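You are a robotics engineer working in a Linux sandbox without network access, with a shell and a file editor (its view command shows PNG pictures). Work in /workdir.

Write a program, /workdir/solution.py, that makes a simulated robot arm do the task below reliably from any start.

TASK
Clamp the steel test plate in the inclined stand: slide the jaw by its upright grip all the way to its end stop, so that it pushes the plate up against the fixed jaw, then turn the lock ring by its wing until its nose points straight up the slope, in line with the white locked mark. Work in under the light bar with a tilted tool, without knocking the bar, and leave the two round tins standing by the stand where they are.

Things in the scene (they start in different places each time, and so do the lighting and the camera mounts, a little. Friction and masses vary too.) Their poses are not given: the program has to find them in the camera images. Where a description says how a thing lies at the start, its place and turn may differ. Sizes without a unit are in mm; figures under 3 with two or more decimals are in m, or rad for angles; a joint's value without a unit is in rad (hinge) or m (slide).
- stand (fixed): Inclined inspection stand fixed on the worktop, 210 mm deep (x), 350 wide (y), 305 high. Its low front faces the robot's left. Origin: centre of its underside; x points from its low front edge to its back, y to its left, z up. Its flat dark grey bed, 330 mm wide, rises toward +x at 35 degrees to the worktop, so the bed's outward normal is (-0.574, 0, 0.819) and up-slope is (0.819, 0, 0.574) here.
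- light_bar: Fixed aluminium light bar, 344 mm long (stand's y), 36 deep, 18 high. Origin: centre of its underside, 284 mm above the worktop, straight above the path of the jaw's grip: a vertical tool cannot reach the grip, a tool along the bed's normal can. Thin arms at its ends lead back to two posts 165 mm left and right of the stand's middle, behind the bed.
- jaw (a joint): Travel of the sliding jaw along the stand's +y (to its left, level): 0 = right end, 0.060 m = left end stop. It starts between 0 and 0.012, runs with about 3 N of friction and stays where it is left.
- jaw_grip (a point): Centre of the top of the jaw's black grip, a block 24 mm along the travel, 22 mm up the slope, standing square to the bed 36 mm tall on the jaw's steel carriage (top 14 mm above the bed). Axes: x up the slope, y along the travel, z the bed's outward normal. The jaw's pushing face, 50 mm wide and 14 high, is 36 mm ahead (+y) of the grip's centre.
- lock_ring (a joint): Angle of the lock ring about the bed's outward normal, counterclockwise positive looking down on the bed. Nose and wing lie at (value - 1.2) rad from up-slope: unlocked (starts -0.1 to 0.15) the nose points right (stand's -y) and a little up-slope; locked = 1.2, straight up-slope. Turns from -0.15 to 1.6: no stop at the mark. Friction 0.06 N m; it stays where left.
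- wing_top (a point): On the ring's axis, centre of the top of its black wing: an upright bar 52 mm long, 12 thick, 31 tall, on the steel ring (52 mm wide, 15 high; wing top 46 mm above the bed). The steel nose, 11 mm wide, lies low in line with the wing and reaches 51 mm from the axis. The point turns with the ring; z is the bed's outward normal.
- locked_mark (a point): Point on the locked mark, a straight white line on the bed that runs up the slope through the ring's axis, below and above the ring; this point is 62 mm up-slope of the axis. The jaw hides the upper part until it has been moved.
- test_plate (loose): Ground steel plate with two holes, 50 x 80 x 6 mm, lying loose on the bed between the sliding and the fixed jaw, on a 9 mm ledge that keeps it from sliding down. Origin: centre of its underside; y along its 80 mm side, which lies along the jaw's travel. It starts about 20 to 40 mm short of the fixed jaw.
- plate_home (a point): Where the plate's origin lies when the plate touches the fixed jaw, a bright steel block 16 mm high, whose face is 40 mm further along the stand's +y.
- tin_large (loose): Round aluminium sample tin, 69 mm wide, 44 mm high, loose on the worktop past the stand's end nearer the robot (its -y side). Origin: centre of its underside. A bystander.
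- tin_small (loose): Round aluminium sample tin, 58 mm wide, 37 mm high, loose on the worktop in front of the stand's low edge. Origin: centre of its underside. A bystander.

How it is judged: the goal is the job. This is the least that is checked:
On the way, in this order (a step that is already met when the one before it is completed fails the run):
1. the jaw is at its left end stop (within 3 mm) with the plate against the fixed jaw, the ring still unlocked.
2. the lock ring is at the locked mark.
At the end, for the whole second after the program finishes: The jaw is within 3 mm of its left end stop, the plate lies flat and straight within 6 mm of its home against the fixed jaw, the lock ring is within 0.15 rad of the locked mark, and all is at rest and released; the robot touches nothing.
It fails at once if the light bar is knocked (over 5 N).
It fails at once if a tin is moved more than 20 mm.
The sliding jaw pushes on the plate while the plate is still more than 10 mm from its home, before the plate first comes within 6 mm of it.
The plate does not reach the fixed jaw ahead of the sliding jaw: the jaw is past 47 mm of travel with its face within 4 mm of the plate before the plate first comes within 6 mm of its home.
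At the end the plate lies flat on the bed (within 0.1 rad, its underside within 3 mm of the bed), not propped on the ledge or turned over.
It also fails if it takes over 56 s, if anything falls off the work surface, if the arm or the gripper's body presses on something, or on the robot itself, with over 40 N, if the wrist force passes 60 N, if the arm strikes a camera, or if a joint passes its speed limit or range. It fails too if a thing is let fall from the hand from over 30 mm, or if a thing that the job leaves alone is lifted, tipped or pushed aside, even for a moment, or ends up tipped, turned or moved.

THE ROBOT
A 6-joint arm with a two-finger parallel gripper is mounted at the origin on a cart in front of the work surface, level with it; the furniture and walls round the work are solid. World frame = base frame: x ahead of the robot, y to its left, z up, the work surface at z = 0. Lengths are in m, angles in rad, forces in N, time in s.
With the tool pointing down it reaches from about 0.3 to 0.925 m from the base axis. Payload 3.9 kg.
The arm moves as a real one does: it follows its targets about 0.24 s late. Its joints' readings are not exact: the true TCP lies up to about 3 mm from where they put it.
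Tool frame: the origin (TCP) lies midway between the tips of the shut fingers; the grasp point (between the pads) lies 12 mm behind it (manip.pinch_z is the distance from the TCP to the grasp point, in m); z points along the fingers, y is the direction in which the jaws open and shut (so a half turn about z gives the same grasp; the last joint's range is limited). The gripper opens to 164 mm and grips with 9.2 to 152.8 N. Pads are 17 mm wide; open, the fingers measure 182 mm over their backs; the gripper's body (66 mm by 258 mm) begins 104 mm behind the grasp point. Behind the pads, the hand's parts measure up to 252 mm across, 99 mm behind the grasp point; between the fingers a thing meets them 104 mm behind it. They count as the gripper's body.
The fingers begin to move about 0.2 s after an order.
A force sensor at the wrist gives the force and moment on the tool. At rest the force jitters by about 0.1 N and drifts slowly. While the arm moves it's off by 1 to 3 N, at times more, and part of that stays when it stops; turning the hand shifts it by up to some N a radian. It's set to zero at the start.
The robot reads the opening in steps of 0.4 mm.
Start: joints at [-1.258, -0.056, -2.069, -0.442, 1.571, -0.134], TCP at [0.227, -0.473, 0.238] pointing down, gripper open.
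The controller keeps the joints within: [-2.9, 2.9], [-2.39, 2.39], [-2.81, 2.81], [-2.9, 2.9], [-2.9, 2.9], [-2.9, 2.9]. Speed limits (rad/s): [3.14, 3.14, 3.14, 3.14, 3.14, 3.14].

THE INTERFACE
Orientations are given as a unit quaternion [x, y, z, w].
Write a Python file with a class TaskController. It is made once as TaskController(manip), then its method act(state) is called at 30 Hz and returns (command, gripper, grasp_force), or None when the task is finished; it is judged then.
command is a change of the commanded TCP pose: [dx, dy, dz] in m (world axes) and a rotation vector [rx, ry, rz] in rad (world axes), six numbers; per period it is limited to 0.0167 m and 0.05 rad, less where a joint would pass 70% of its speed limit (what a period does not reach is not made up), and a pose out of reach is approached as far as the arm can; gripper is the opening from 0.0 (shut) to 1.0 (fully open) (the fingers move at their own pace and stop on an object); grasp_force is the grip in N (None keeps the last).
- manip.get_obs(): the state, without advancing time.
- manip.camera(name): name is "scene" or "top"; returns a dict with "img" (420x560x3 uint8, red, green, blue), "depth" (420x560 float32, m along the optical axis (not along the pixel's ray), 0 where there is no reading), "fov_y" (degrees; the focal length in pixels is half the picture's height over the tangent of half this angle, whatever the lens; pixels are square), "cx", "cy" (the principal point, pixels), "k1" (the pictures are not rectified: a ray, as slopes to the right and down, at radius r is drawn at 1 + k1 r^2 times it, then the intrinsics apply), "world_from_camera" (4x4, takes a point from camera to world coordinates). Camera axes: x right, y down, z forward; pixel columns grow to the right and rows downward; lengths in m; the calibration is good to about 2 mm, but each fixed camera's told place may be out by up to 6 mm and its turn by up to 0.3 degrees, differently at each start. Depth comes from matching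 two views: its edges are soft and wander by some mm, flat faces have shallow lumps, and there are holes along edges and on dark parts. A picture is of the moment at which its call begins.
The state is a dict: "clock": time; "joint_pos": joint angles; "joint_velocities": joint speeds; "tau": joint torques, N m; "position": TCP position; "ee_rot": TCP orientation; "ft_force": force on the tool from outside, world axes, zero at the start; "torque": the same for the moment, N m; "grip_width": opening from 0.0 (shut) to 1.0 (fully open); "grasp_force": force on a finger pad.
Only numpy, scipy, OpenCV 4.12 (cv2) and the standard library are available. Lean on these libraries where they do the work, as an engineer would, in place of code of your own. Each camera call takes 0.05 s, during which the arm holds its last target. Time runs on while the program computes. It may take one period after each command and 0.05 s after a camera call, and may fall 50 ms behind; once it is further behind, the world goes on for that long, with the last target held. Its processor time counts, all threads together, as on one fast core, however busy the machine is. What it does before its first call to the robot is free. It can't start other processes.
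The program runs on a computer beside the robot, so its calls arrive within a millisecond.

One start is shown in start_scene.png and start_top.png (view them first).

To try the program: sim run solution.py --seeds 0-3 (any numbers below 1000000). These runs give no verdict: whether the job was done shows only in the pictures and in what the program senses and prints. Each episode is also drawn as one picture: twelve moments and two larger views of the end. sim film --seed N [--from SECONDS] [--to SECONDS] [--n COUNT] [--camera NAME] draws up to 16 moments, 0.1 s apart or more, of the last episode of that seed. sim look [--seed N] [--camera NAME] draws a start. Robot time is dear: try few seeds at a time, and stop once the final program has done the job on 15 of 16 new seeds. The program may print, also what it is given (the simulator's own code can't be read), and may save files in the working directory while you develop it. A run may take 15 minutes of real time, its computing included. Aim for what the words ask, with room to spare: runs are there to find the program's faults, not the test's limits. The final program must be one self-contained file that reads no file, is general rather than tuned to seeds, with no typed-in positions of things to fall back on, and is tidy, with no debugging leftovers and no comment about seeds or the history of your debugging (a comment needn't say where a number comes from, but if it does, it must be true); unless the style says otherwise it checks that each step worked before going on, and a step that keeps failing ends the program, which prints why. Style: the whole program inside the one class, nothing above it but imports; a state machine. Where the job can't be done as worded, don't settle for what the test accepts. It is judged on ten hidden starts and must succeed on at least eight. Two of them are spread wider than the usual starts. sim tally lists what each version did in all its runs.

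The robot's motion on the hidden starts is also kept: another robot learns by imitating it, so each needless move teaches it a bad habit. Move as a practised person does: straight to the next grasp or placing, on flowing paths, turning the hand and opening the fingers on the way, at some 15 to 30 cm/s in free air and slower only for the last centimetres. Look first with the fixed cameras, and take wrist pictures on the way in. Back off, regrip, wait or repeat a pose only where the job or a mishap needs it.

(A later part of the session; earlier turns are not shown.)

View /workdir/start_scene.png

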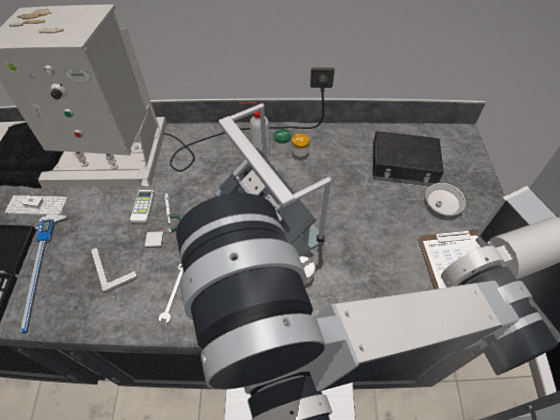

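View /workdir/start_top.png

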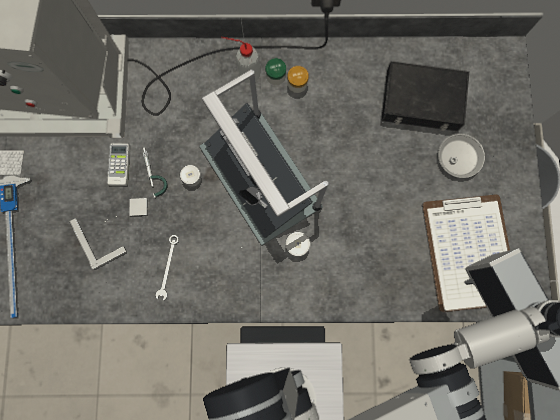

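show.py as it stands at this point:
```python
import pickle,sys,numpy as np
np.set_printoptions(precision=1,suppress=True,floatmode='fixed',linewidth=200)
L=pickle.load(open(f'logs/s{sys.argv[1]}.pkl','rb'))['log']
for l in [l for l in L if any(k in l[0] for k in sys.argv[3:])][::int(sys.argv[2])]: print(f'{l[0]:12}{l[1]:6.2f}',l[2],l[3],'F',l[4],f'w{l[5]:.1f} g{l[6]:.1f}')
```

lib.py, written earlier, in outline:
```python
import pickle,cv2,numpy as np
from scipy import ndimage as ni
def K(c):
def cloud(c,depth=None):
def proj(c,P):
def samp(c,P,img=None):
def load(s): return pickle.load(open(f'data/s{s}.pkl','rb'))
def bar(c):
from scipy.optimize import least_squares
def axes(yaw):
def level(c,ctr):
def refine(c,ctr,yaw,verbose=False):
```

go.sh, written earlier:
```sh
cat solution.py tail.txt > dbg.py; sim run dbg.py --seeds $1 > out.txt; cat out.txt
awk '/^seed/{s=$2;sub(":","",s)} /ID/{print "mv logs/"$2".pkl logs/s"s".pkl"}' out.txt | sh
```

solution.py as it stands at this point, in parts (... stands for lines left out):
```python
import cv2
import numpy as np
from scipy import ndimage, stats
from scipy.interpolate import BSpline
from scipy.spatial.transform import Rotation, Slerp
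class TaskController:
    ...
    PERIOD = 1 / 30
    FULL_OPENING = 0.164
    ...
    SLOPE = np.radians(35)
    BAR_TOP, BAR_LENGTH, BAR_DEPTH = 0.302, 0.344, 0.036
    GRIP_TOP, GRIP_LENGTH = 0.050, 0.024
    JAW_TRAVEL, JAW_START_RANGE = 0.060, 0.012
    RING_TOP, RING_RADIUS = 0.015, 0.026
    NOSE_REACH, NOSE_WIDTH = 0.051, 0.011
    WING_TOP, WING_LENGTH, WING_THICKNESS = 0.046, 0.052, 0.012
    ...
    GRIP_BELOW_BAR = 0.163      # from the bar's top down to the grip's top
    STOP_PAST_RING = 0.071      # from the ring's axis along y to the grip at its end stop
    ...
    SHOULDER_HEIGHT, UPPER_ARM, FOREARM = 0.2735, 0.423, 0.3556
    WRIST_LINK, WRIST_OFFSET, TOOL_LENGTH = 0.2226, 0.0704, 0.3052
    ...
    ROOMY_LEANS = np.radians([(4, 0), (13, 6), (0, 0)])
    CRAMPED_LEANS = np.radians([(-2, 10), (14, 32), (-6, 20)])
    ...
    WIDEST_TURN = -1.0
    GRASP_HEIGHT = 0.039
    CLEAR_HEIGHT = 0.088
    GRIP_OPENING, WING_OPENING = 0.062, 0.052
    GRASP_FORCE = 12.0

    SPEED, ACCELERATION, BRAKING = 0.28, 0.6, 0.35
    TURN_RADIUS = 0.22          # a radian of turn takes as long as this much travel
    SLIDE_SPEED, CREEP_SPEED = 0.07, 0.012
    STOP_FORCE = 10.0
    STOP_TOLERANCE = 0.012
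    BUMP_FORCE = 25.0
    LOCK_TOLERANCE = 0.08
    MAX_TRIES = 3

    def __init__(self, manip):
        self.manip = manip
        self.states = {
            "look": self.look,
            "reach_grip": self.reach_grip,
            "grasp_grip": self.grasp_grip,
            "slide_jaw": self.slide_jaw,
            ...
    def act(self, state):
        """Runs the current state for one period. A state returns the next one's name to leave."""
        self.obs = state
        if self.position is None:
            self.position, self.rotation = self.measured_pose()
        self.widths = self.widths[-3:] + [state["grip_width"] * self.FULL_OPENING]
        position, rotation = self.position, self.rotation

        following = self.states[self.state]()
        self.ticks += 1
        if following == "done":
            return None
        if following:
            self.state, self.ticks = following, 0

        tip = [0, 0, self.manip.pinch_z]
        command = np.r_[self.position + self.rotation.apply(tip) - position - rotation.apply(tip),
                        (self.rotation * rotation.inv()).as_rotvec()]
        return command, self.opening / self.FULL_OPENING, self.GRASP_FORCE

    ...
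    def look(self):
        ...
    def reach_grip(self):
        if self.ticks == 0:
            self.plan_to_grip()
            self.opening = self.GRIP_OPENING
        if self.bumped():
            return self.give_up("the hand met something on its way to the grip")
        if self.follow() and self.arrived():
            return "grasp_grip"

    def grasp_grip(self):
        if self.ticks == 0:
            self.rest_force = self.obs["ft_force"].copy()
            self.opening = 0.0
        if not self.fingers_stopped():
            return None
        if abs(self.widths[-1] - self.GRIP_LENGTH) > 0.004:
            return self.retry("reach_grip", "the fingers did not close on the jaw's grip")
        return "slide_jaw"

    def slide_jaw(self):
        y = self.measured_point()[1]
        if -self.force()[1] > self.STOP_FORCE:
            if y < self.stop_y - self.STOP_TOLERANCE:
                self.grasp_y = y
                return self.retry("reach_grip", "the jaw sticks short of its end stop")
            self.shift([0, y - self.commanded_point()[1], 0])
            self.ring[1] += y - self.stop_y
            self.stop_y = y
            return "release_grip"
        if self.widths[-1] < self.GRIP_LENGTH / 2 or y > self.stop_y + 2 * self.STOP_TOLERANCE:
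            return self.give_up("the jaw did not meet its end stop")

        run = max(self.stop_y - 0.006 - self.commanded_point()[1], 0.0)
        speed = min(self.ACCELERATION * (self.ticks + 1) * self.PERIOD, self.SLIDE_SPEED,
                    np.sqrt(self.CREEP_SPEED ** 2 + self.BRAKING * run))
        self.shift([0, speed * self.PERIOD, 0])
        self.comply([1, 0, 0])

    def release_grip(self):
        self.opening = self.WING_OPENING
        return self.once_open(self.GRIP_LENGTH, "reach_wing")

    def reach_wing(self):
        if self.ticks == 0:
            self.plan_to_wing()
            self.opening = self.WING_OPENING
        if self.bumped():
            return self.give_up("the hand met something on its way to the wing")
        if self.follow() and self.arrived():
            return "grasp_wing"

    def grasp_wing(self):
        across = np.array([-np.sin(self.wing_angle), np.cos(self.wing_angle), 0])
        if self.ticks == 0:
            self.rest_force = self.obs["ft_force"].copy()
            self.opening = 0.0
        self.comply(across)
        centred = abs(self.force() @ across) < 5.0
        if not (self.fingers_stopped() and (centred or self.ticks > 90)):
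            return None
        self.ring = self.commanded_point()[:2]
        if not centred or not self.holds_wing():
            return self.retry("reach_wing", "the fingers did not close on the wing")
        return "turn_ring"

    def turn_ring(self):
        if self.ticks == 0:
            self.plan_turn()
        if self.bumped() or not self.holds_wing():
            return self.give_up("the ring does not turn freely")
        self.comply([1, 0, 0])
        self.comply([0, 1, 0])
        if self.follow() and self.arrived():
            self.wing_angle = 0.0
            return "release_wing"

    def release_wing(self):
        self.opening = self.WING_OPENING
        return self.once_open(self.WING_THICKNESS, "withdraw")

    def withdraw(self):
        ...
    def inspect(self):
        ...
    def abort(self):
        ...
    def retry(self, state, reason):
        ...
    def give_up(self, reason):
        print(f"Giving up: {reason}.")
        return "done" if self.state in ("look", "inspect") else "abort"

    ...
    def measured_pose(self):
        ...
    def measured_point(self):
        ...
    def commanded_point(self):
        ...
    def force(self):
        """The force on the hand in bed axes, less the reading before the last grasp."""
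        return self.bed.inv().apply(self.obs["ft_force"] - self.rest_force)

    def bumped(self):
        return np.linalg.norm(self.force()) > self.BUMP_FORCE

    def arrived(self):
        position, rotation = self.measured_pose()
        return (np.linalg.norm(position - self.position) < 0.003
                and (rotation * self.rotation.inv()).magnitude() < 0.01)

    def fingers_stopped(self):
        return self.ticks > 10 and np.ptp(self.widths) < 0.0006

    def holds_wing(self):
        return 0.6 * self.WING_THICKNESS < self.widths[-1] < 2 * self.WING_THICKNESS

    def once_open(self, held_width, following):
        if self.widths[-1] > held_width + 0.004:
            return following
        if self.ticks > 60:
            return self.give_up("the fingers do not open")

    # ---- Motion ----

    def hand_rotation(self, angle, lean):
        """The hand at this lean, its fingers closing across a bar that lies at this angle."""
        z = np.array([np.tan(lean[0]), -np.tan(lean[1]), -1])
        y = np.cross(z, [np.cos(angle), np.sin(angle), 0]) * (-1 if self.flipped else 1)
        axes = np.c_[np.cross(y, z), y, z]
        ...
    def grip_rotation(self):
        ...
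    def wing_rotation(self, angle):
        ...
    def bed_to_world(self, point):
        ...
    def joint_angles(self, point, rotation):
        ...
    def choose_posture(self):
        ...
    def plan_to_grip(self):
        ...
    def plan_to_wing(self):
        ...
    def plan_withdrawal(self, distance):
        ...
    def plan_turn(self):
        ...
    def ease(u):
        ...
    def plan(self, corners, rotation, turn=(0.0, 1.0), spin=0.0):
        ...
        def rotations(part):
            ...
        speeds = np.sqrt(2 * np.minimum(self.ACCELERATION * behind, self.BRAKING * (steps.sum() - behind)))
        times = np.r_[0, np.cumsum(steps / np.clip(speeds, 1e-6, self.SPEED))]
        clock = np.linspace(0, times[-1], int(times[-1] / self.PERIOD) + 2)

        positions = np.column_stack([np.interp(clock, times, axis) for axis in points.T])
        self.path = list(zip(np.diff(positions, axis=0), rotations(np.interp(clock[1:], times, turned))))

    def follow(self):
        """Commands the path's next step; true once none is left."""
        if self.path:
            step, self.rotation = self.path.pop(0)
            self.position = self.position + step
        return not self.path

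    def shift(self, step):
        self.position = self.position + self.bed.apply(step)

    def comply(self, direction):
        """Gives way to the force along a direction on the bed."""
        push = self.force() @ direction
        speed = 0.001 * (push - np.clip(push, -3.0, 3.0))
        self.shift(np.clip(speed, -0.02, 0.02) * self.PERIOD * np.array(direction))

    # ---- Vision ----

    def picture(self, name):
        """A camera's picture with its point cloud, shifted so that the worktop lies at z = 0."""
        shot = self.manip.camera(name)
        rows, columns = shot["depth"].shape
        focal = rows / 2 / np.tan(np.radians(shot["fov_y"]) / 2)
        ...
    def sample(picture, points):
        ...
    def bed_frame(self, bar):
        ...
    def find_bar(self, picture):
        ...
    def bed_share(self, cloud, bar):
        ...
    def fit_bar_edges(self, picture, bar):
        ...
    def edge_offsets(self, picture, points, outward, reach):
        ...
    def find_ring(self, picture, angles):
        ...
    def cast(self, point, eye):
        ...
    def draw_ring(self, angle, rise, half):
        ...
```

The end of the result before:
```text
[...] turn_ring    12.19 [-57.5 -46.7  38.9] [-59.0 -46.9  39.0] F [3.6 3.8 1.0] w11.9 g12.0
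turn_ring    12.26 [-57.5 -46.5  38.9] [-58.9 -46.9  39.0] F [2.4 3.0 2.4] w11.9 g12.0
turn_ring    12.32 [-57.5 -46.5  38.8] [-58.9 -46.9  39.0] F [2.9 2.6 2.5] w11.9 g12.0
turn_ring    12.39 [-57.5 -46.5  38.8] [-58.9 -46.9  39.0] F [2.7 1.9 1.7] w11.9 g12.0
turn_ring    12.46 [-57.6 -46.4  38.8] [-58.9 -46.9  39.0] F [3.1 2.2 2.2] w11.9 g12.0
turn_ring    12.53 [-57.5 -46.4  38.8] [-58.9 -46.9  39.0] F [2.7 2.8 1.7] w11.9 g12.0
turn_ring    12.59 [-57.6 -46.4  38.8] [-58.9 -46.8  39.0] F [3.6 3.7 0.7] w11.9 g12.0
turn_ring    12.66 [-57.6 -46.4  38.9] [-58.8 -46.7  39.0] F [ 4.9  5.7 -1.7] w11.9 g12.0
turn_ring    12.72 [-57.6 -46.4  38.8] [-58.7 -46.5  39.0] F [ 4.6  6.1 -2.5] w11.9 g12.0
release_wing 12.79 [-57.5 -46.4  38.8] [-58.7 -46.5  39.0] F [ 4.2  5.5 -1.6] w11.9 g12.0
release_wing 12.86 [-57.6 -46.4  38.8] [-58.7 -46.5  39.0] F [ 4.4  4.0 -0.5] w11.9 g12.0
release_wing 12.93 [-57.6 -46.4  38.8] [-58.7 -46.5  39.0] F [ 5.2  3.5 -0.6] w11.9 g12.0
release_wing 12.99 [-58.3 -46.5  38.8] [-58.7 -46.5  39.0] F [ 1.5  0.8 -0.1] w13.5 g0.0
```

```bash
cd /workdir; python show.py 1 1 grasp_wing turn; python show.py 1 3 slide
```

View /workdir/pics/film_19_0.png

```text
grasp_wing    8.50 [-59.1 -51.5  40.9] [-59.0 -51.9  39.0] F [0.0 0.0 0.0] w52.1 g0.0
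grasp_wing    8.53 [-59.0 -51.6  40.5] [-59.0 -51.9  39.0] F [-0.3 -0.3  0.3] w52.1 g0.0
grasp_wing    8.57 [-58.9 -51.6  40.2] [-59.0 -51.9  39.0] F [-0.3 -0.2  0.1] w52.1 g0.0
grasp_wing    8.60 [-58.9 -51.7  40.0] [-59.0 -51.9  39.0] F [-0.6 -0.0  0.3] w52.1 g0.0
grasp_wing    8.63 [-58.8 -51.7  39.8] [-59.0 -51.9  39.0] F [-0.3 -0.1  0.6] w52.1 g0.0
grasp_wing    8.67 [-58.8 -51.8  39.6] [-59.0 -51.9  39.0] F [-0.4 -0.2  0.4] w52.1 g0.0
grasp_wing    8.70 [-58.8 -51.8  39.5] [-59.0 -51.9  39.0] F [-0.3 -0.2  0.3] w52.1 g0.0
grasp_wing    8.73 [-58.8 -51.8  39.4] [-59.0 -51.9  39.0] F [-0.2 -0.0  0.1] w50.1 g0.0
grasp_wing    8.77 [-58.8 -51.9  39.4] [-59.0 -51.9  39.0] F [-0.0  0.0  0.3] w46.9 g0.0
grasp_wing    8.80 [-58.8 -51.9  39.3] [-59.0 -51.9  39.0] F [-0.4 -0.1  0.3] w43.0 g0.0
grasp_wing    8.83 [-58.8 -51.9  39.3] [-59.0 -51.9  39.0] F [-0.2 -0.1  0.5] w38.2 g0.0
grasp_wing    8.87 [-58.8 -51.9  39.2] [-59.0 -51.9  39.0] F [-0.2 -0.2  0.6] w33.4 g0.0
grasp_wing    8.90 [-58.8 -51.9  39.2] [-59.0 -51.9  39.0] F [-0.2 -0.1  0.6] w28.6 g0.0
grasp_wing    8.93 [-58.8 -51.9  39.2] [-59.0 -51.9  39.0] F [-0.3 -0.2  0.4] w23.5 g0.0
grasp_wing    8.97 [-58.5 -51.7  39.3] [-58.7 -51.7  39.0] F [10.9  9.6 -2.5] w18.7 g8.0
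grasp_wing    9.00 [-57.6 -50.7  39.7] [-58.1 -51.3  39.0] F [ 20.2  18.5 -13.2] w14.7 g12.1
grasp_wing    9.03 [-56.8 -50.2  39.8] [-57.6 -50.9  39.0] F [ 20.7  16.3 -13.1] w12.7 g12.0
grasp_wing    9.07 [-56.7 -50.1  39.8] [-57.0 -50.6  39.0] F [ 17.3  14.5 -10.2] w12.3 g12.0
grasp_wing    9.10 [-56.6 -50.1  39.8] [-56.5 -50.3  39.0] F [15.4 13.7 -8.9] w12.3 g12.0
grasp_wing    9.13 [-56.6 -50.1  39.8] [-56.1 -50.0  39.0] F [13.6 12.7 -6.3] w12.3 g12.0
grasp_wing    9.17 [-56.5 -50.1  39.7] [-55.7 -49.8  39.0] F [11.4 11.1 -3.3] w12.3 g12.1
grasp_wing    9.20 [-56.4 -50.0  39.7] [-55.5 -49.6  39.0] F [8.7 9.6 0.1] w12.3 g12.2
grasp_wing    9.23 [-56.4 -50.0  39.7] [-55.3 -49.5  39.0] F [5.6 7.7 3.4] w12.3 g12.3
grasp_wing    9.27 [-56.3 -49.9  39.6] [-55.3 -49.5  39.0] F [2.4 5.6 6.4] w12.3 g12.3
grasp_wing    9.30 [-56.3 -49.9  39.6] [-55.3 -49.5  39.0] F [-0.3  3.7  9.6] w12.3 g12.4
turn_ring     9.33 [-56.2 -49.8  39.6] [-55.3 -49.5  39.0] F [-2.7  1.6 12.3] w12.3 g12.5
turn_ring     9.37 [-56.2 -49.8  39.5] [-55.3 -49.5  39.0] F [-4.1  0.1 13.5] w12.3 g12.5
turn_ring     9.40 [-56.1 -49.8  39.5] [-55.4 -49.5  39.0] F [-6.3 -1.2 15.4] w12.3 g12.6
turn_ring     9.43 [-56.1 -49.7  39.5] [-55.5 -49.5  39.0] F [-7.3 -2.1 16.8] w12.3 g12.6
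turn_ring     9.47 [-56.1 -49.7  39.5] [-55.7 -49.5  39.0] F [-8.2 -2.8 17.7] w12.3 g12.7
turn_ring     9.50 [-56.0 -49.7  39.5] [-55.9 -49.5  39.0] F [-8.7 -3.4 18.2] w12.3 g12.7
turn_ring     9.53 [-56.0 -49.7  39.4] [-56.1 -49.5  39.0] F [-9.6 -4.5 19.1] w12.3 g12.7
turn_ring     9.57 [-56.0 -49.6  39.4] [-56.4 -49.6  39.0] F [-10.4  -5.8  20.5] w12.3 g12.7
turn_ring     9.60 [-56.0 -49.6  39.4] [-56.7 -49.8  39.0] F [-11.4  -7.6  20.4] w12.3 g12.7
turn_ring     9.63 [-56.0 -49.5  39.3] [-56.7 -49.8  39.0] F [-11.9  -8.5  20.4] w12.3 g12.7
slide_jaw     4.70 [  0.2 -30.0  39.1] [ -0.0 -29.3  39.0] F [-0.3 -1.7  1.3] w24.3 g12.0
slide_jaw     4.80 [  0.2 -30.0  39.1] [ -0.0 -23.7  39.0] F [-0.4 -1.5  1.7] w24.3 g12.0
slide_jaw     4.90 [  0.3 -29.1  39.0] [ -0.0 -16.7  39.0] F [-3.1 -4.1 10.7] w24.3 g12.0
slide_jaw     5.00 [  0.3 -25.2  39.0] [-0.0 -9.7 39.0] F [-3.4 -4.6 15.5] w24.3 g12.1
slide_jaw     5.10 [  0.3 -19.8  39.0] [-0.1 -2.7 39.0] F [-4.0 -3.1 15.9] w24.3 g12.1
slide_jaw     5.20 [  0.2 -13.4  39.0] [-0.2  4.3 39.0] F [-3.8 -3.5 16.2] w24.3 g12.1
slide_jaw     5.30 [ 0.3 -6.9 39.0] [-0.3  9.9 39.0] F [-3.9 -6.1 17.7] w24.3 g12.1
slide_jaw     5.40 [ 0.3 -0.3 39.0] [-0.4 13.7 39.0] F [-3.6 -5.6 16.5] w24.3 g12.1
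slide_jaw     5.50 [ 0.2  5.6 39.0] [-0.5 15.5 39.0] F [-2.8 -5.1 15.7] w24.3 g12.1
slide_jaw     5.60 [ 0.2 10.1 39.1] [-0.5 16.7 39.0] F [-3.3 -4.4 15.1] w24.3 g12.1
slide_jaw     5.70 [ 0.2 13.1 39.1] [-0.5 17.9 39.0] F [-2.4 -4.8 14.4] w24.3 g12.1
slide_jaw     5.80 [ 0.2 15.1 39.1] [-0.5 19.1 39.0] F [-2.0 -4.6 14.4] w24.3 g12.1
slide_jaw     5.90 [ 0.2 16.6 39.1] [-0.5 20.3 39.0] F [-2.6 -4.7 14.8] w24.3 g12.1
slide_jaw     6.00 [ 0.2 18.0 39.1] [-0.5 21.5 39.0] F [-2.3 -5.6 14.9] w24.3 g12.1
slide_jaw     6.10 [ 0.2 19.1 39.1] [-0.5 22.7 39.0] F [-3.9 -9.0 17.6] w24.3 g12.1
```

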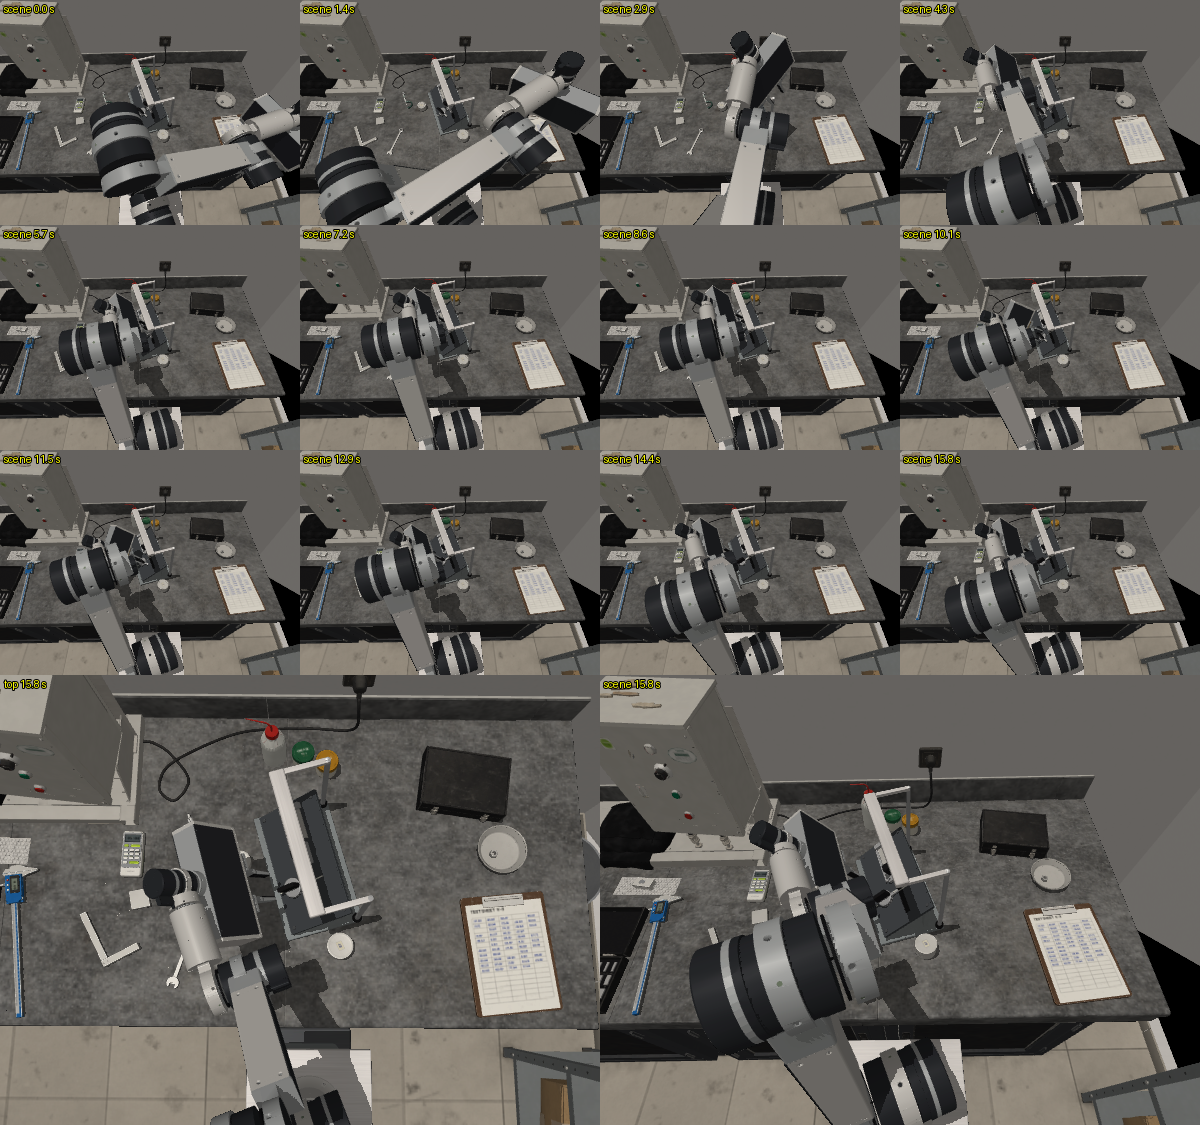

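```bash
cd /workdir; python - <<'E'
s=open('solution.py').read()
def rep(a,b,n=1):
    global s
    assert s.count(a)==n,a
    s=s.replace(a,b)
def between(a,b,new):
    global s
    i=s.index(a); j=s.index(b,i); s=s[:i]+new+s[j:]
between("    def comply(","    # ---- Vision",'''    def comply(self, *directions):
        """Gives way to the force along directions of the bed frame.

        The target is drawn to just beyond where the hand really is, which stays stable
        although the arm is stiff and follows late.
        """
        for direction in map(np.asarray, directions):
            push = self.force() @ direction
            excess = push - np.clip(push, -self.FORCE_NOISE, self.FORCE_NOISE)
            gap = (self.measured_point() - self.commanded_point()) @ direction + excess / self.YIELD_STIFFNESS
            if gap * excess > 0:
                self.shift(0.3 * gap * direction)

''')
rep("    STOP_FORCE = 10.0\n","    FORCE_NOISE, YIELD_STIFFNESS = 4.0, 25000.0\n    STOP_FORCE = 12.0\n")
rep("        self.comply([1, 0, 0])\n        self.comply([0, 1, 0])\n","        self.comply(*np.eye(3))\n")
rep("self.comply([1, 0, 0])","self.comply([1, 0, 0], [0, 0, 1])")
rep("0.07, 0.012","0.08, 0.015")
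rep("BUMP_FORCE = 25.0","BUMP_FORCE = 35.0")
rep('''        if self.ticks == 0:
            self.rest_force = self.obs["ft_force"].copy()
            self.opening = 0.0
''','''        self.close_fingers()
''',2)
rep('''    def follow(self):''','''    def close_fingers(self):
        """Orders the fingers shut and, until they start to move, notes the force at rest."""
        self.opening = 0.0
        if self.ticks < 7:
            self.rest_force = self.obs["ft_force"].copy()

    def follow(self):''')
rep('''self.arrived():
            return "grasp''','''self.arrived(0.008, 0.05):
            return "grasp''',2)
rep('''self.arrived():
            self.wing''','''self.arrived(0.003, 0.012):
            self.wing''')
rep("self.arrived():","self.arrived(0.005, 0.05):")
rep("def arrived(self):","def arrived(self, distance, angle):")
rep("self.position) < 0.003","self.position) < distance")
rep("magnitude() < 0.01)","magnitude() < angle)")
rep('''        self.ticks += 1
''','''        self.ticks += 1
        if following is None and self.ticks * self.PERIOD > self.STATE_TIMEOUT:
            following = self.give_up(f"{self.state} takes too long")
''')
rep('("look", "inspect")','("look", "inspect", "abort")')
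rep("    MAX_TRIES = 3\n","    MAX_TRIES = 3\n    STATE_TIMEOUT = 8.0\n")
between("    def once_open","    # ---- Motion","")
rep('''        return self.once_open(self.GRIP_LENGTH, "reach_wing")''','''        if self.widths[-1] > self.GRIP_LENGTH + 0.003:
            return "reach_wing"''')
rep('''        return self.once_open(self.WING_THICKNESS, "withdraw")''','''        if self.ticks > 7 and self.widths[-1] > self.widths[0] + 0.002:
            return "withdraw"''')
rep('''        if self.widths[-1] > self.GRIP_LENGTH + 0.003:''','''        if self.fingers_opening():''')
rep('''        if self.ticks > 7 and self.widths[-1] > self.widths[0] + 0.002:''','''        if self.fingers_opening():''')
rep("    def holds_wing",'''    def fingers_opening(self):
        return self.widths[-1] > self.widths[0] + 0.002

    def holds_wing''')
rep("abs(self.force() @ across) < 5.0","abs(self.force() @ across) < 2 * self.FORCE_NOISE")
open('solution.py','w').write(s)
E
cat > ends.py <<'E'
from lib import *
import sys
ims=[]
for s in sys.argv[1:]:
    d=pickle.load(open(f'logs/s{s}.pkl','rb')); o,bed=d['frame']
    Y,S=np.meshgrid(np.linspace(.17,-.12,581),np.linspace(.05,-.11,321))
    G=np.dstack([S,Y,S*0+.012])@bed.as_matrix().T+o
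    top=[c for c in d['shots'] if c['k1']>0][-1]
    r=[]
    for k in (top,d['scene']):
        im=(255*(samp(level(k,o[:2])[0],G)/255.)**.6).astype(np.uint8); cv2.putText(im,s,(5,20),0,.7,(255,0,0),2); r.append(im)
    ims.append(r[0] if len(sys.argv)>5 else np.hstack(r))
if len(sys.argv)>5:
    while len(ims)%3: ims.append(ims[0]*0)
    ims=[np.hstack(ims[i:i+3]) for i in range(0,len(ims),3)]
cv2.imwrite('a.png',np.vstack(ims)[...,::-1])
E
sh go.sh 1-4; python ends.py 1 2 3 4;  python show.py 1 3 grasp slide turn
```

View /workdir/a.png

```text
seed 1: ran (13.6 s, 0.12 s of it while the program computed)
  peaks (forces smoothed over 0.04 s; joint_speed as a share of its limit): {'wrist_N': 25.74, 'joint_speed': 0.44}
  printed:
    look           0.0 p[ 117.5 -562.   103. ] F[0. 0. 0.] pk0 w163.9 [ 0.616 -0.066  0.098] yaw 43 ring [-0.059 -0.05 ] -1.0 False [13. 11.]
    reach_grip     3.9 p[  0.7 -29.   46.6] F[-0.7  0.1  0.2] pk4 w62.1
    grasp_grip     4.5 p[  0.3 -29.9  39.3] F[-1.  -1.5  2.7] pk3 w24.3
    slide_jaw      5.9 p[ 0.3 19.1 39.1] F[ -6.3 -12.7  18.3] pk23 w24.3
    release_grip   6.2 p[ 0.3 20.  39.1] F[-0.6 -0.2  1. ] pk26 w29.4
    reach_wing     8.1 p[-59.8 -50.3  45.5] F[-1.3 -0.7  0.8] pk3 w52.1
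    grasp_wing     8.9 p[-56.3 -49.9  39.8] F[3.3 5.9 6.4] pk30 w12.3
    turn_ring     10.7 p[-55.3 -50.7  39.5] F[ 2.5 -2.6 -6.5] pk13 w12.3
    release_wing  11.0 p[-56.  -50.   39.5] F[ 0.5  1.2 -0.7] pk7 w17.1
    withdraw      12.0 p[-55.6 -50.1 115.3] F[ 0.9  0.8 -0.9] pk3 w52.1
    Done: the jaw is at its end stop and the ring at its mark.
    inspect       12.0 p[-55.7 -50.1 116.3] F[ 1.   0.9 -0.4] pk1 w52.1
    ID 565e48
    final ring (array([-0.058, -0.05 ]), np.float64(-0.07999999999999963))
seed 2: ran (26.27 s, 0.35 s of it while the program computed)
  peaks (forces smoothed over 0.04 s; joint_speed as a share of its limit): {'wrist_N': 31.5, 'joint_speed': 0.49}
  printed:
    look           0.0 p[ 392.4 -432.7  -89.4] F[0. 0. 0.] pk0 w163.9 [0.521 0.016 0.098] yaw 18 ring [-0.057 -0.05 ] -0.99 True [13.  6.]
    reach_grip     5.2 p[  0.2 -28.2  45.8] F[-0.3 -0.5 -0.9] pk4 w62.1
    grasp_grip     5.8 p[  0.2 -30.   39.1] F[ 0.2 -2.2  2.4] pk3 w23.9
    slide_jaw      7.1 p[ 0.1 18.7 38.7] F[ -1.  -18.7  19.2] pk27 w23.9
    release_grip   7.4 p[ 0.3 19.1 38.4] F[ 0.5  0.3 -0. ] pk32 w29.0
    reach_wing     9.3 p[-58.1 -50.7  45.6] F[ 0.5  0.6 -1.2] pk3 w52.1
    grasp_wing    10.0 p[-55.7 -51.6  39.4] F[2.3 4.  0.8] pk14 w13.1
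    turn_ring     11.8 p[-55.1 -51.3  39.1] F[ 3.3  4.9 -3.1] pk14 w11.9
    release_wing  12.1 p[-56.1 -51.7  39. ] F[-0.7  0.2 -0. ] pk7 w17.1
    withdraw      13.1 p[-55.2 -51.6 115.5] F[-0.2  0.4  0.9] pk2 w52.1
    Trying again: the ring is -1.50 rad off its mark.
    inspect       13.1 p[-55.2 -51.6 116.4] F[-0.3 -0.1  0.9] pk1 w52.1
    reach_wing    14.9 p[-58.  -50.7  46.1] F[-0.9 -0.6  0.2] pk3 w52.1
    grasp_wing    15.7 p[-55.6 -51.4  39.2] F[ 1.4 -0.1  6.1] pk6 w14.7
    turn_ring     17.5 p[-55.2 -51.3  38.9] F[ 2.4  5.6 -5.1] pk8 w11.9
    release_wing  17.8 p[-55.7 -51.7  38.7] F[ 0.2 -0.4 -0.3] pk8 w17.1
    withdraw      18.8 p[-55.1 -51.6 115. ] F[-0.   0.6  0.3] pk2 w52.1
    Trying again: the ring is -1.50 rad off its mark.
    inspect       18.9 p[-55.1 -51.6 115.9] F[0.1 0.5 0.3] pk1 w52.1
    reach_wing    20.7 p[-57.4 -50.3  46. ] F[-0.5  1.2 -1.2] pk2 w52.1
    grasp_wing    21.5 p[-55.6 -51.4  39.2] F[-1.3 -0.9  3.9] pk5 w14.7
    turn_ring     23.3 p[-54.8 -51.4  38.6] F[ 1.5  5.1 -4.5] pk8 w11.9
    release_wing  23.6 p[-55.2 -51.6  38.5] F[ 0.2  0.1 -0. ] pk7 w17.1
    withdraw      24.6 p[-55.4 -51.7 114.6] F[ 0.4  0.  -0.1] pk2 w52.1
    Giving up: the ring is -0.09 rad off its mark.
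    inspect       24.7 p[-55.5 -51.7 115.6] F[ 0.5 -0.1 -0.1] pk1 w52.1
    ID 05c54a
    final ring (array([-0.056, -0.05 ]), np.float64(-0.05999999999999961))
seed 3: ran (13.43 s, 0.15 s of it while the program computed)
  peaks (forces smoothed over 0.04 s; joint_speed as a share of its limit): {'wrist_N': 24.49, 'joint_speed': 0.52}
  printed:
    look           0.0 p[ 143.1 -420.9   85.1] F[0. 0. 0.] pk0 w163.9 [ 0.546 -0.19   0.098] yaw 32 ring [-0.058 -0.052] -1.0 False [14. 27.]
    reach_grip     3.5 p[  0.8 -31.1  46.5] F[ 0.1 -0.5 -1.2] pk4 w62.1
    grasp_grip     4.1 p[  0.2 -31.6  39.2] F[-0.5  0.5  1.6] pk4 w25.9
    slide_jaw      5.8 p[ 0.4 20.7 39. ] F[ -6.3 -13.4  12.5] pk19 w25.9
    release_grip   6.1 p[ 0.8 21.4 39.3] F[ 0.1  0.6 -0.2] pk25 w31.0
    reach_wing     8.0 p[-58.7 -46.6  44.6] F[ 0.2 -0.3 -0.4] pk3 w52.1
    grasp_wing     8.6 p[-57.9 -50.5  39.2] F[-2.8 -2.3  5.9] pk12 w13.1
    turn_ring     10.5 p[-54.1 -48.7  39.8] F[4.9 6.3 0.3] pk9 w15.1
    release_wing  10.8 p[-54.6 -49.1  39.5] F[-0.8  0.1  0.3] pk8 w19.9
    withdraw      11.8 p[-54.8 -49.2 114.7] F[-0.8  0.2  0.8] pk2 w52.1
    Done: the jaw is at its end stop and the ring at its mark.
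    inspect       11.8 p[-54.7 -49.2 115.8] F[-0.5  0.4  0.5] pk1 w52.1
    ID 5bdd16
    final ring (array([-0.055, -0.052]), np.float64(-0.05999999999999961))
seed 4: ran (15.3 s, 0.18 s of it while the program computed)
  peaks (forces smoothed over 0.04 s; joint_speed as a share of its limit): {'wrist_N': 31.9, 'joint_speed': 0.48}
  printed:
    look           0.0 p[ 410.7 -509.3 -102.2] F[0. 0. 0.] pk0 w163.9 [0.593 0.057 0.098] yaw 18 ring [-0.059 -0.05 ] -1.0 True [13.  6.]
    reach_grip     5.3 p[  0.2 -28.5  46. ] F[-0.2  1.4 -0.6] pk4 w62.1
    grasp_grip     6.0 p[  0.3 -29.8  39.3] F[-0.2 -0.6  1.5] pk2 w23.9
    slide_jaw      7.7 p[-0.1 25.4 39.1] F[  1.2 -19.6  16.9] pk26 w23.9
    release_grip   8.0 p[ 0.1 25.8 38.8] F[-0.4 -0.8 -0.1] pk32 w29.0
    reach_wing     9.9 p[-59.8 -44.   45.7] F[ 1.1 -1.1 -0.5] pk3 w52.1
    grasp_wing    10.5 p[-57.3 -44.6  39.6] F[4.1 4.6 1.1] pk8 w13.9
    turn_ring     12.3 p[-57.2 -44.8  39. ] F[ 2.7  2.8 -2.7] pk10 w11.9
    release_wing  12.6 p[-57.9 -45.   39.1] F[-0.1  0.3  0.2] pk7 w17.1
    withdraw      13.6 p[-57.2 -44.7 114.8] F[-0.7  0.2  1. ] pk2 w52.1
    Done: the jaw is at its end stop and the ring at its mark.
    inspect       13.7 p[-57.2 -44.8 115.9] F[-0.3  0.1  1.2] pk1 w52.1
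    ID ad4e26
    final ring (array([-0.056, -0.05 ]), np.float64(-0.05999999999999961))
seed 1 drawn, picture: /workdir/pics/film_23_1.png
seed 2 drawn, picture: /workdir/pics/film_23_2.png
seed 3 drawn, picture: /workdir/pics/film_23_3.png
seed 4 drawn, picture: /workdir/pics/film_23_4.png
4 run
grasp_grip    3.93 [  0.7 -29.1  45.0] [ -0.0 -30.0  39.0] F [0.0 0.0 0.0] w62.1 g0.0
grasp_grip    4.03 [  0.5 -29.5  41.9] [ -0.0 -30.0  39.0] F [0.0 0.0 0.0] w62.1 g0.0
grasp_grip    4.13 [  0.4 -29.7  40.4] [ -0.0 -30.0  39.0] F [0.0 0.0 0.0] w62.1 g0.0
grasp_grip    4.23 [  0.4 -29.9  39.7] [ -0.0 -30.0  39.0] F [ 0.2 -0.3 -0.1] w52.9 g0.0
grasp_grip    4.33 [  0.3 -29.9  39.4] [ -0.0 -30.0  39.0] F [-0.0 -0.2  0.4] w38.6 g0.0
grasp_grip    4.43 [  0.3 -29.9  39.3] [ -0.0 -30.0  39.0] F [-0.2 -0.3  1.0] w24.3 g14.6
grasp_grip    4.53 [  0.3 -29.9  39.3] [ -0.0 -30.0  39.0] F [-1.0 -1.5  2.7] w24.3 g12.0
slide_jaw     4.63 [  0.3 -29.9  39.2] [ -0.0 -26.0  39.0] F [-1.1 -1.7  3.7] w24.3 g12.0
slide_jaw     4.73 [  0.3 -29.6  39.2] [  0.0 -18.0  39.2] F [-3.9 -3.8  9.5] w24.3 g12.0
slide_jaw     4.83 [  0.3 -26.5  39.1] [  0.0 -10.0  39.4] F [-3.9 -3.5 16.7] w24.3 g12.1
slide_jaw     4.93 [  0.3 -21.0  39.1] [ 0.0 -2.0 39.6] F [-4.0 -3.9 15.7] w24.3 g12.1
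slide_jaw     5.03 [  0.3 -14.2  39.1] [ 0.0  5.3 39.6] F [-3.0 -3.8 14.4] w24.3 g12.1
slide_jaw     5.13 [ 0.3 -7.1 39.2] [ 0.0 10.7 39.6] F [-3.5 -4.5 14.7] w24.3 g12.1
slide_jaw     5.23 [ 0.3 -0.1 39.2] [ 0.0 14.2 39.6] F [-4.2 -3.4 13.4] w24.3 g12.1
slide_jaw     5.33 [ 0.2  6.0 39.2] [ 0.0 16.0 39.6] F [-3.4 -4.5 12.4] w24.3 g12.1
slide_jaw     5.43 [ 0.2 10.4 39.3] [-0.0 17.5 39.6] F [-3.0 -4.1 11.1] w24.3 g12.0
slide_jaw     5.53 [ 0.2 13.4 39.2] [-0.0 19.0 39.6] F [-2.6 -3.6 11.6] w24.3 g12.0
slide_jaw     5.63 [ 0.2 15.6 39.2] [-0.0 20.5 39.6] F [-3.0 -3.8 11.7] w24.3 g12.0
slide_jaw     5.73 [ 0.2 17.3 39.2] [-0.0 22.0 39.6] F [-3.2 -4.0 11.9] w24.3 g12.0
slide_jaw     5.83 [ 0.2 19.0 39.2] [-0.0 23.5 39.6] F [-2.9 -4.1 11.3] w24.3 g12.0
grasp_wing    8.10 [-59.6 -50.6  44.2] [-59.0 -51.9  39.0] F [0.0 0.0 0.0] w52.1 g0.0
grasp_wing    8.20 [-59.1 -51.3  41.5] [-59.0 -51.9  39.0] F [0.0 0.0 0.0] w52.1 g0.0
grasp_wing    8.30 [-58.9 -51.6  40.3] [-59.0 -51.9  39.0] F [0.0 0.0 0.0] w52.1 g0.0
grasp_wing    8.40 [-58.8 -51.8  39.7] [-59.0 -51.9  39.0] F [ 0.2  0.2 -0.3] w43.0 g0.0
grasp_wing    8.50 [-58.8 -51.8  39.4] [-59.0 -51.9  39.0] F [ 0.1  0.3 -0.3] w28.6 g0.0
grasp_wing    8.60 [-57.5 -50.6  39.8] [-58.1 -51.3  39.0] F [ 19.1  19.6 -13.1] w14.3 g12.1
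grasp_wing    8.70 [-56.6 -50.1  39.9] [-56.7 -50.4  39.0] F [14.5 13.8 -9.1] w12.3 g12.0
grasp_wing    8.80 [-56.5 -50.0  39.8] [-56.3 -50.1  39.0] F [7.8 9.3 0.8] w12.3 g12.2
turn_ring     8.90 [-56.3 -49.9  39.7] [-56.2 -50.0  39.3] F [1.4 4.7 8.2] w12.3 g12.4
turn_ring     9.00 [-56.3 -49.8  39.7] [-56.2 -50.0  39.7] F [-1.8  2.1 10.8] w12.3 g12.4
turn_ring     9.10 [-56.2 -49.8  39.7] [-56.2 -50.0  39.8] F [-2.7 -0.2  9.0] w12.3 g12.4
turn_ring     9.20 [-56.1 -49.7  39.7] [-56.2 -50.0  39.9] F [-5.5 -3.5 10.6] w12.3 g12.3
turn_ring     9.30 [-56.1 -49.7  39.7] [-56.2 -50.0  39.9] F [-5.0 -3.0  7.2] w12.3 g12.1
turn_ring     9.40 [-56.1 -49.7  39.6] [-56.2 -50.0  39.9] F [-4.5 -3.3  4.0] w12.3 g12.0
turn_ring     9.50 [-56.0 -49.8  39.6] [-56.2 -50.0  39.9] F [-3.3 -3.2  2.3] w11.9 g12.0
turn_ring     9.60 [-56.0 -49.8  39.5] [-56.2 -50.0  39.9] F [-2.8 -2.8  2.0] w11.9 g12.0
turn_ring     9.70 [-55.9 -49.9  39.4] [-56.2 -50.0  39.9] F [-1.6 -2.8  1.1] w11.9 g12.1
turn_ring     9.80 [-55.8 -49.9  39.4] [-56.2 -50.0  39.9] F [-0.7 -3.7  1.5] w11.9 g12.1
turn_ring     9.90 [-55.7 -50.1  39.4] [-56.2 -50.0  39.9] F [-1.8 -3.8  0.2] w12.3 g12.1
turn_ring    10.00 [-55.6 -50.2  39.4] [-56.2 -50.0  39.9] F [-1.4 -2.9 -0.1] w12.3 g12.0
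turn_ring    10.10 [-55.5 -50.3  39.4] [-56.2 -50.0  39.9] F [-0.5 -3.3 -0.5] w12.3 g12.0
turn_ring    10.20 [-55.5 -50.4  39.4] [-56.2 -50.0  39.9] F [-0.4 -3.9  0.3] w12.3 g12.0
turn_ring    10.30 [-55.4 -50.5  39.4] [-56.2 -50.2  39.9] F [ 0.6 -4.0 -1.3] w12.3 g11.9
turn_ring    10.40 [-55.3 -50.6  39.4] [-56.2 -50.4  39.9] F [-0.0 -4.0 -1.6] w12.3 g11.9
turn_ring    10.50 [-55.3 -50.7  39.4] [-56.2 -50.4  39.9] F [ 0.5 -3.1 -2.4] w12.3 g11.9
turn_ring    10.60 [-55.3 -50.7  39.5] [-56.2 -50.4  39.8] F [ 1.4 -2.5 -4.5] w12.3 g11.8
turn_ring    10.70 [-55.3 -50.7  39.5] [-56.2 -50.4  39.5] F [ 2.5 -2.6 -6.5] w12.3 g11.8
```

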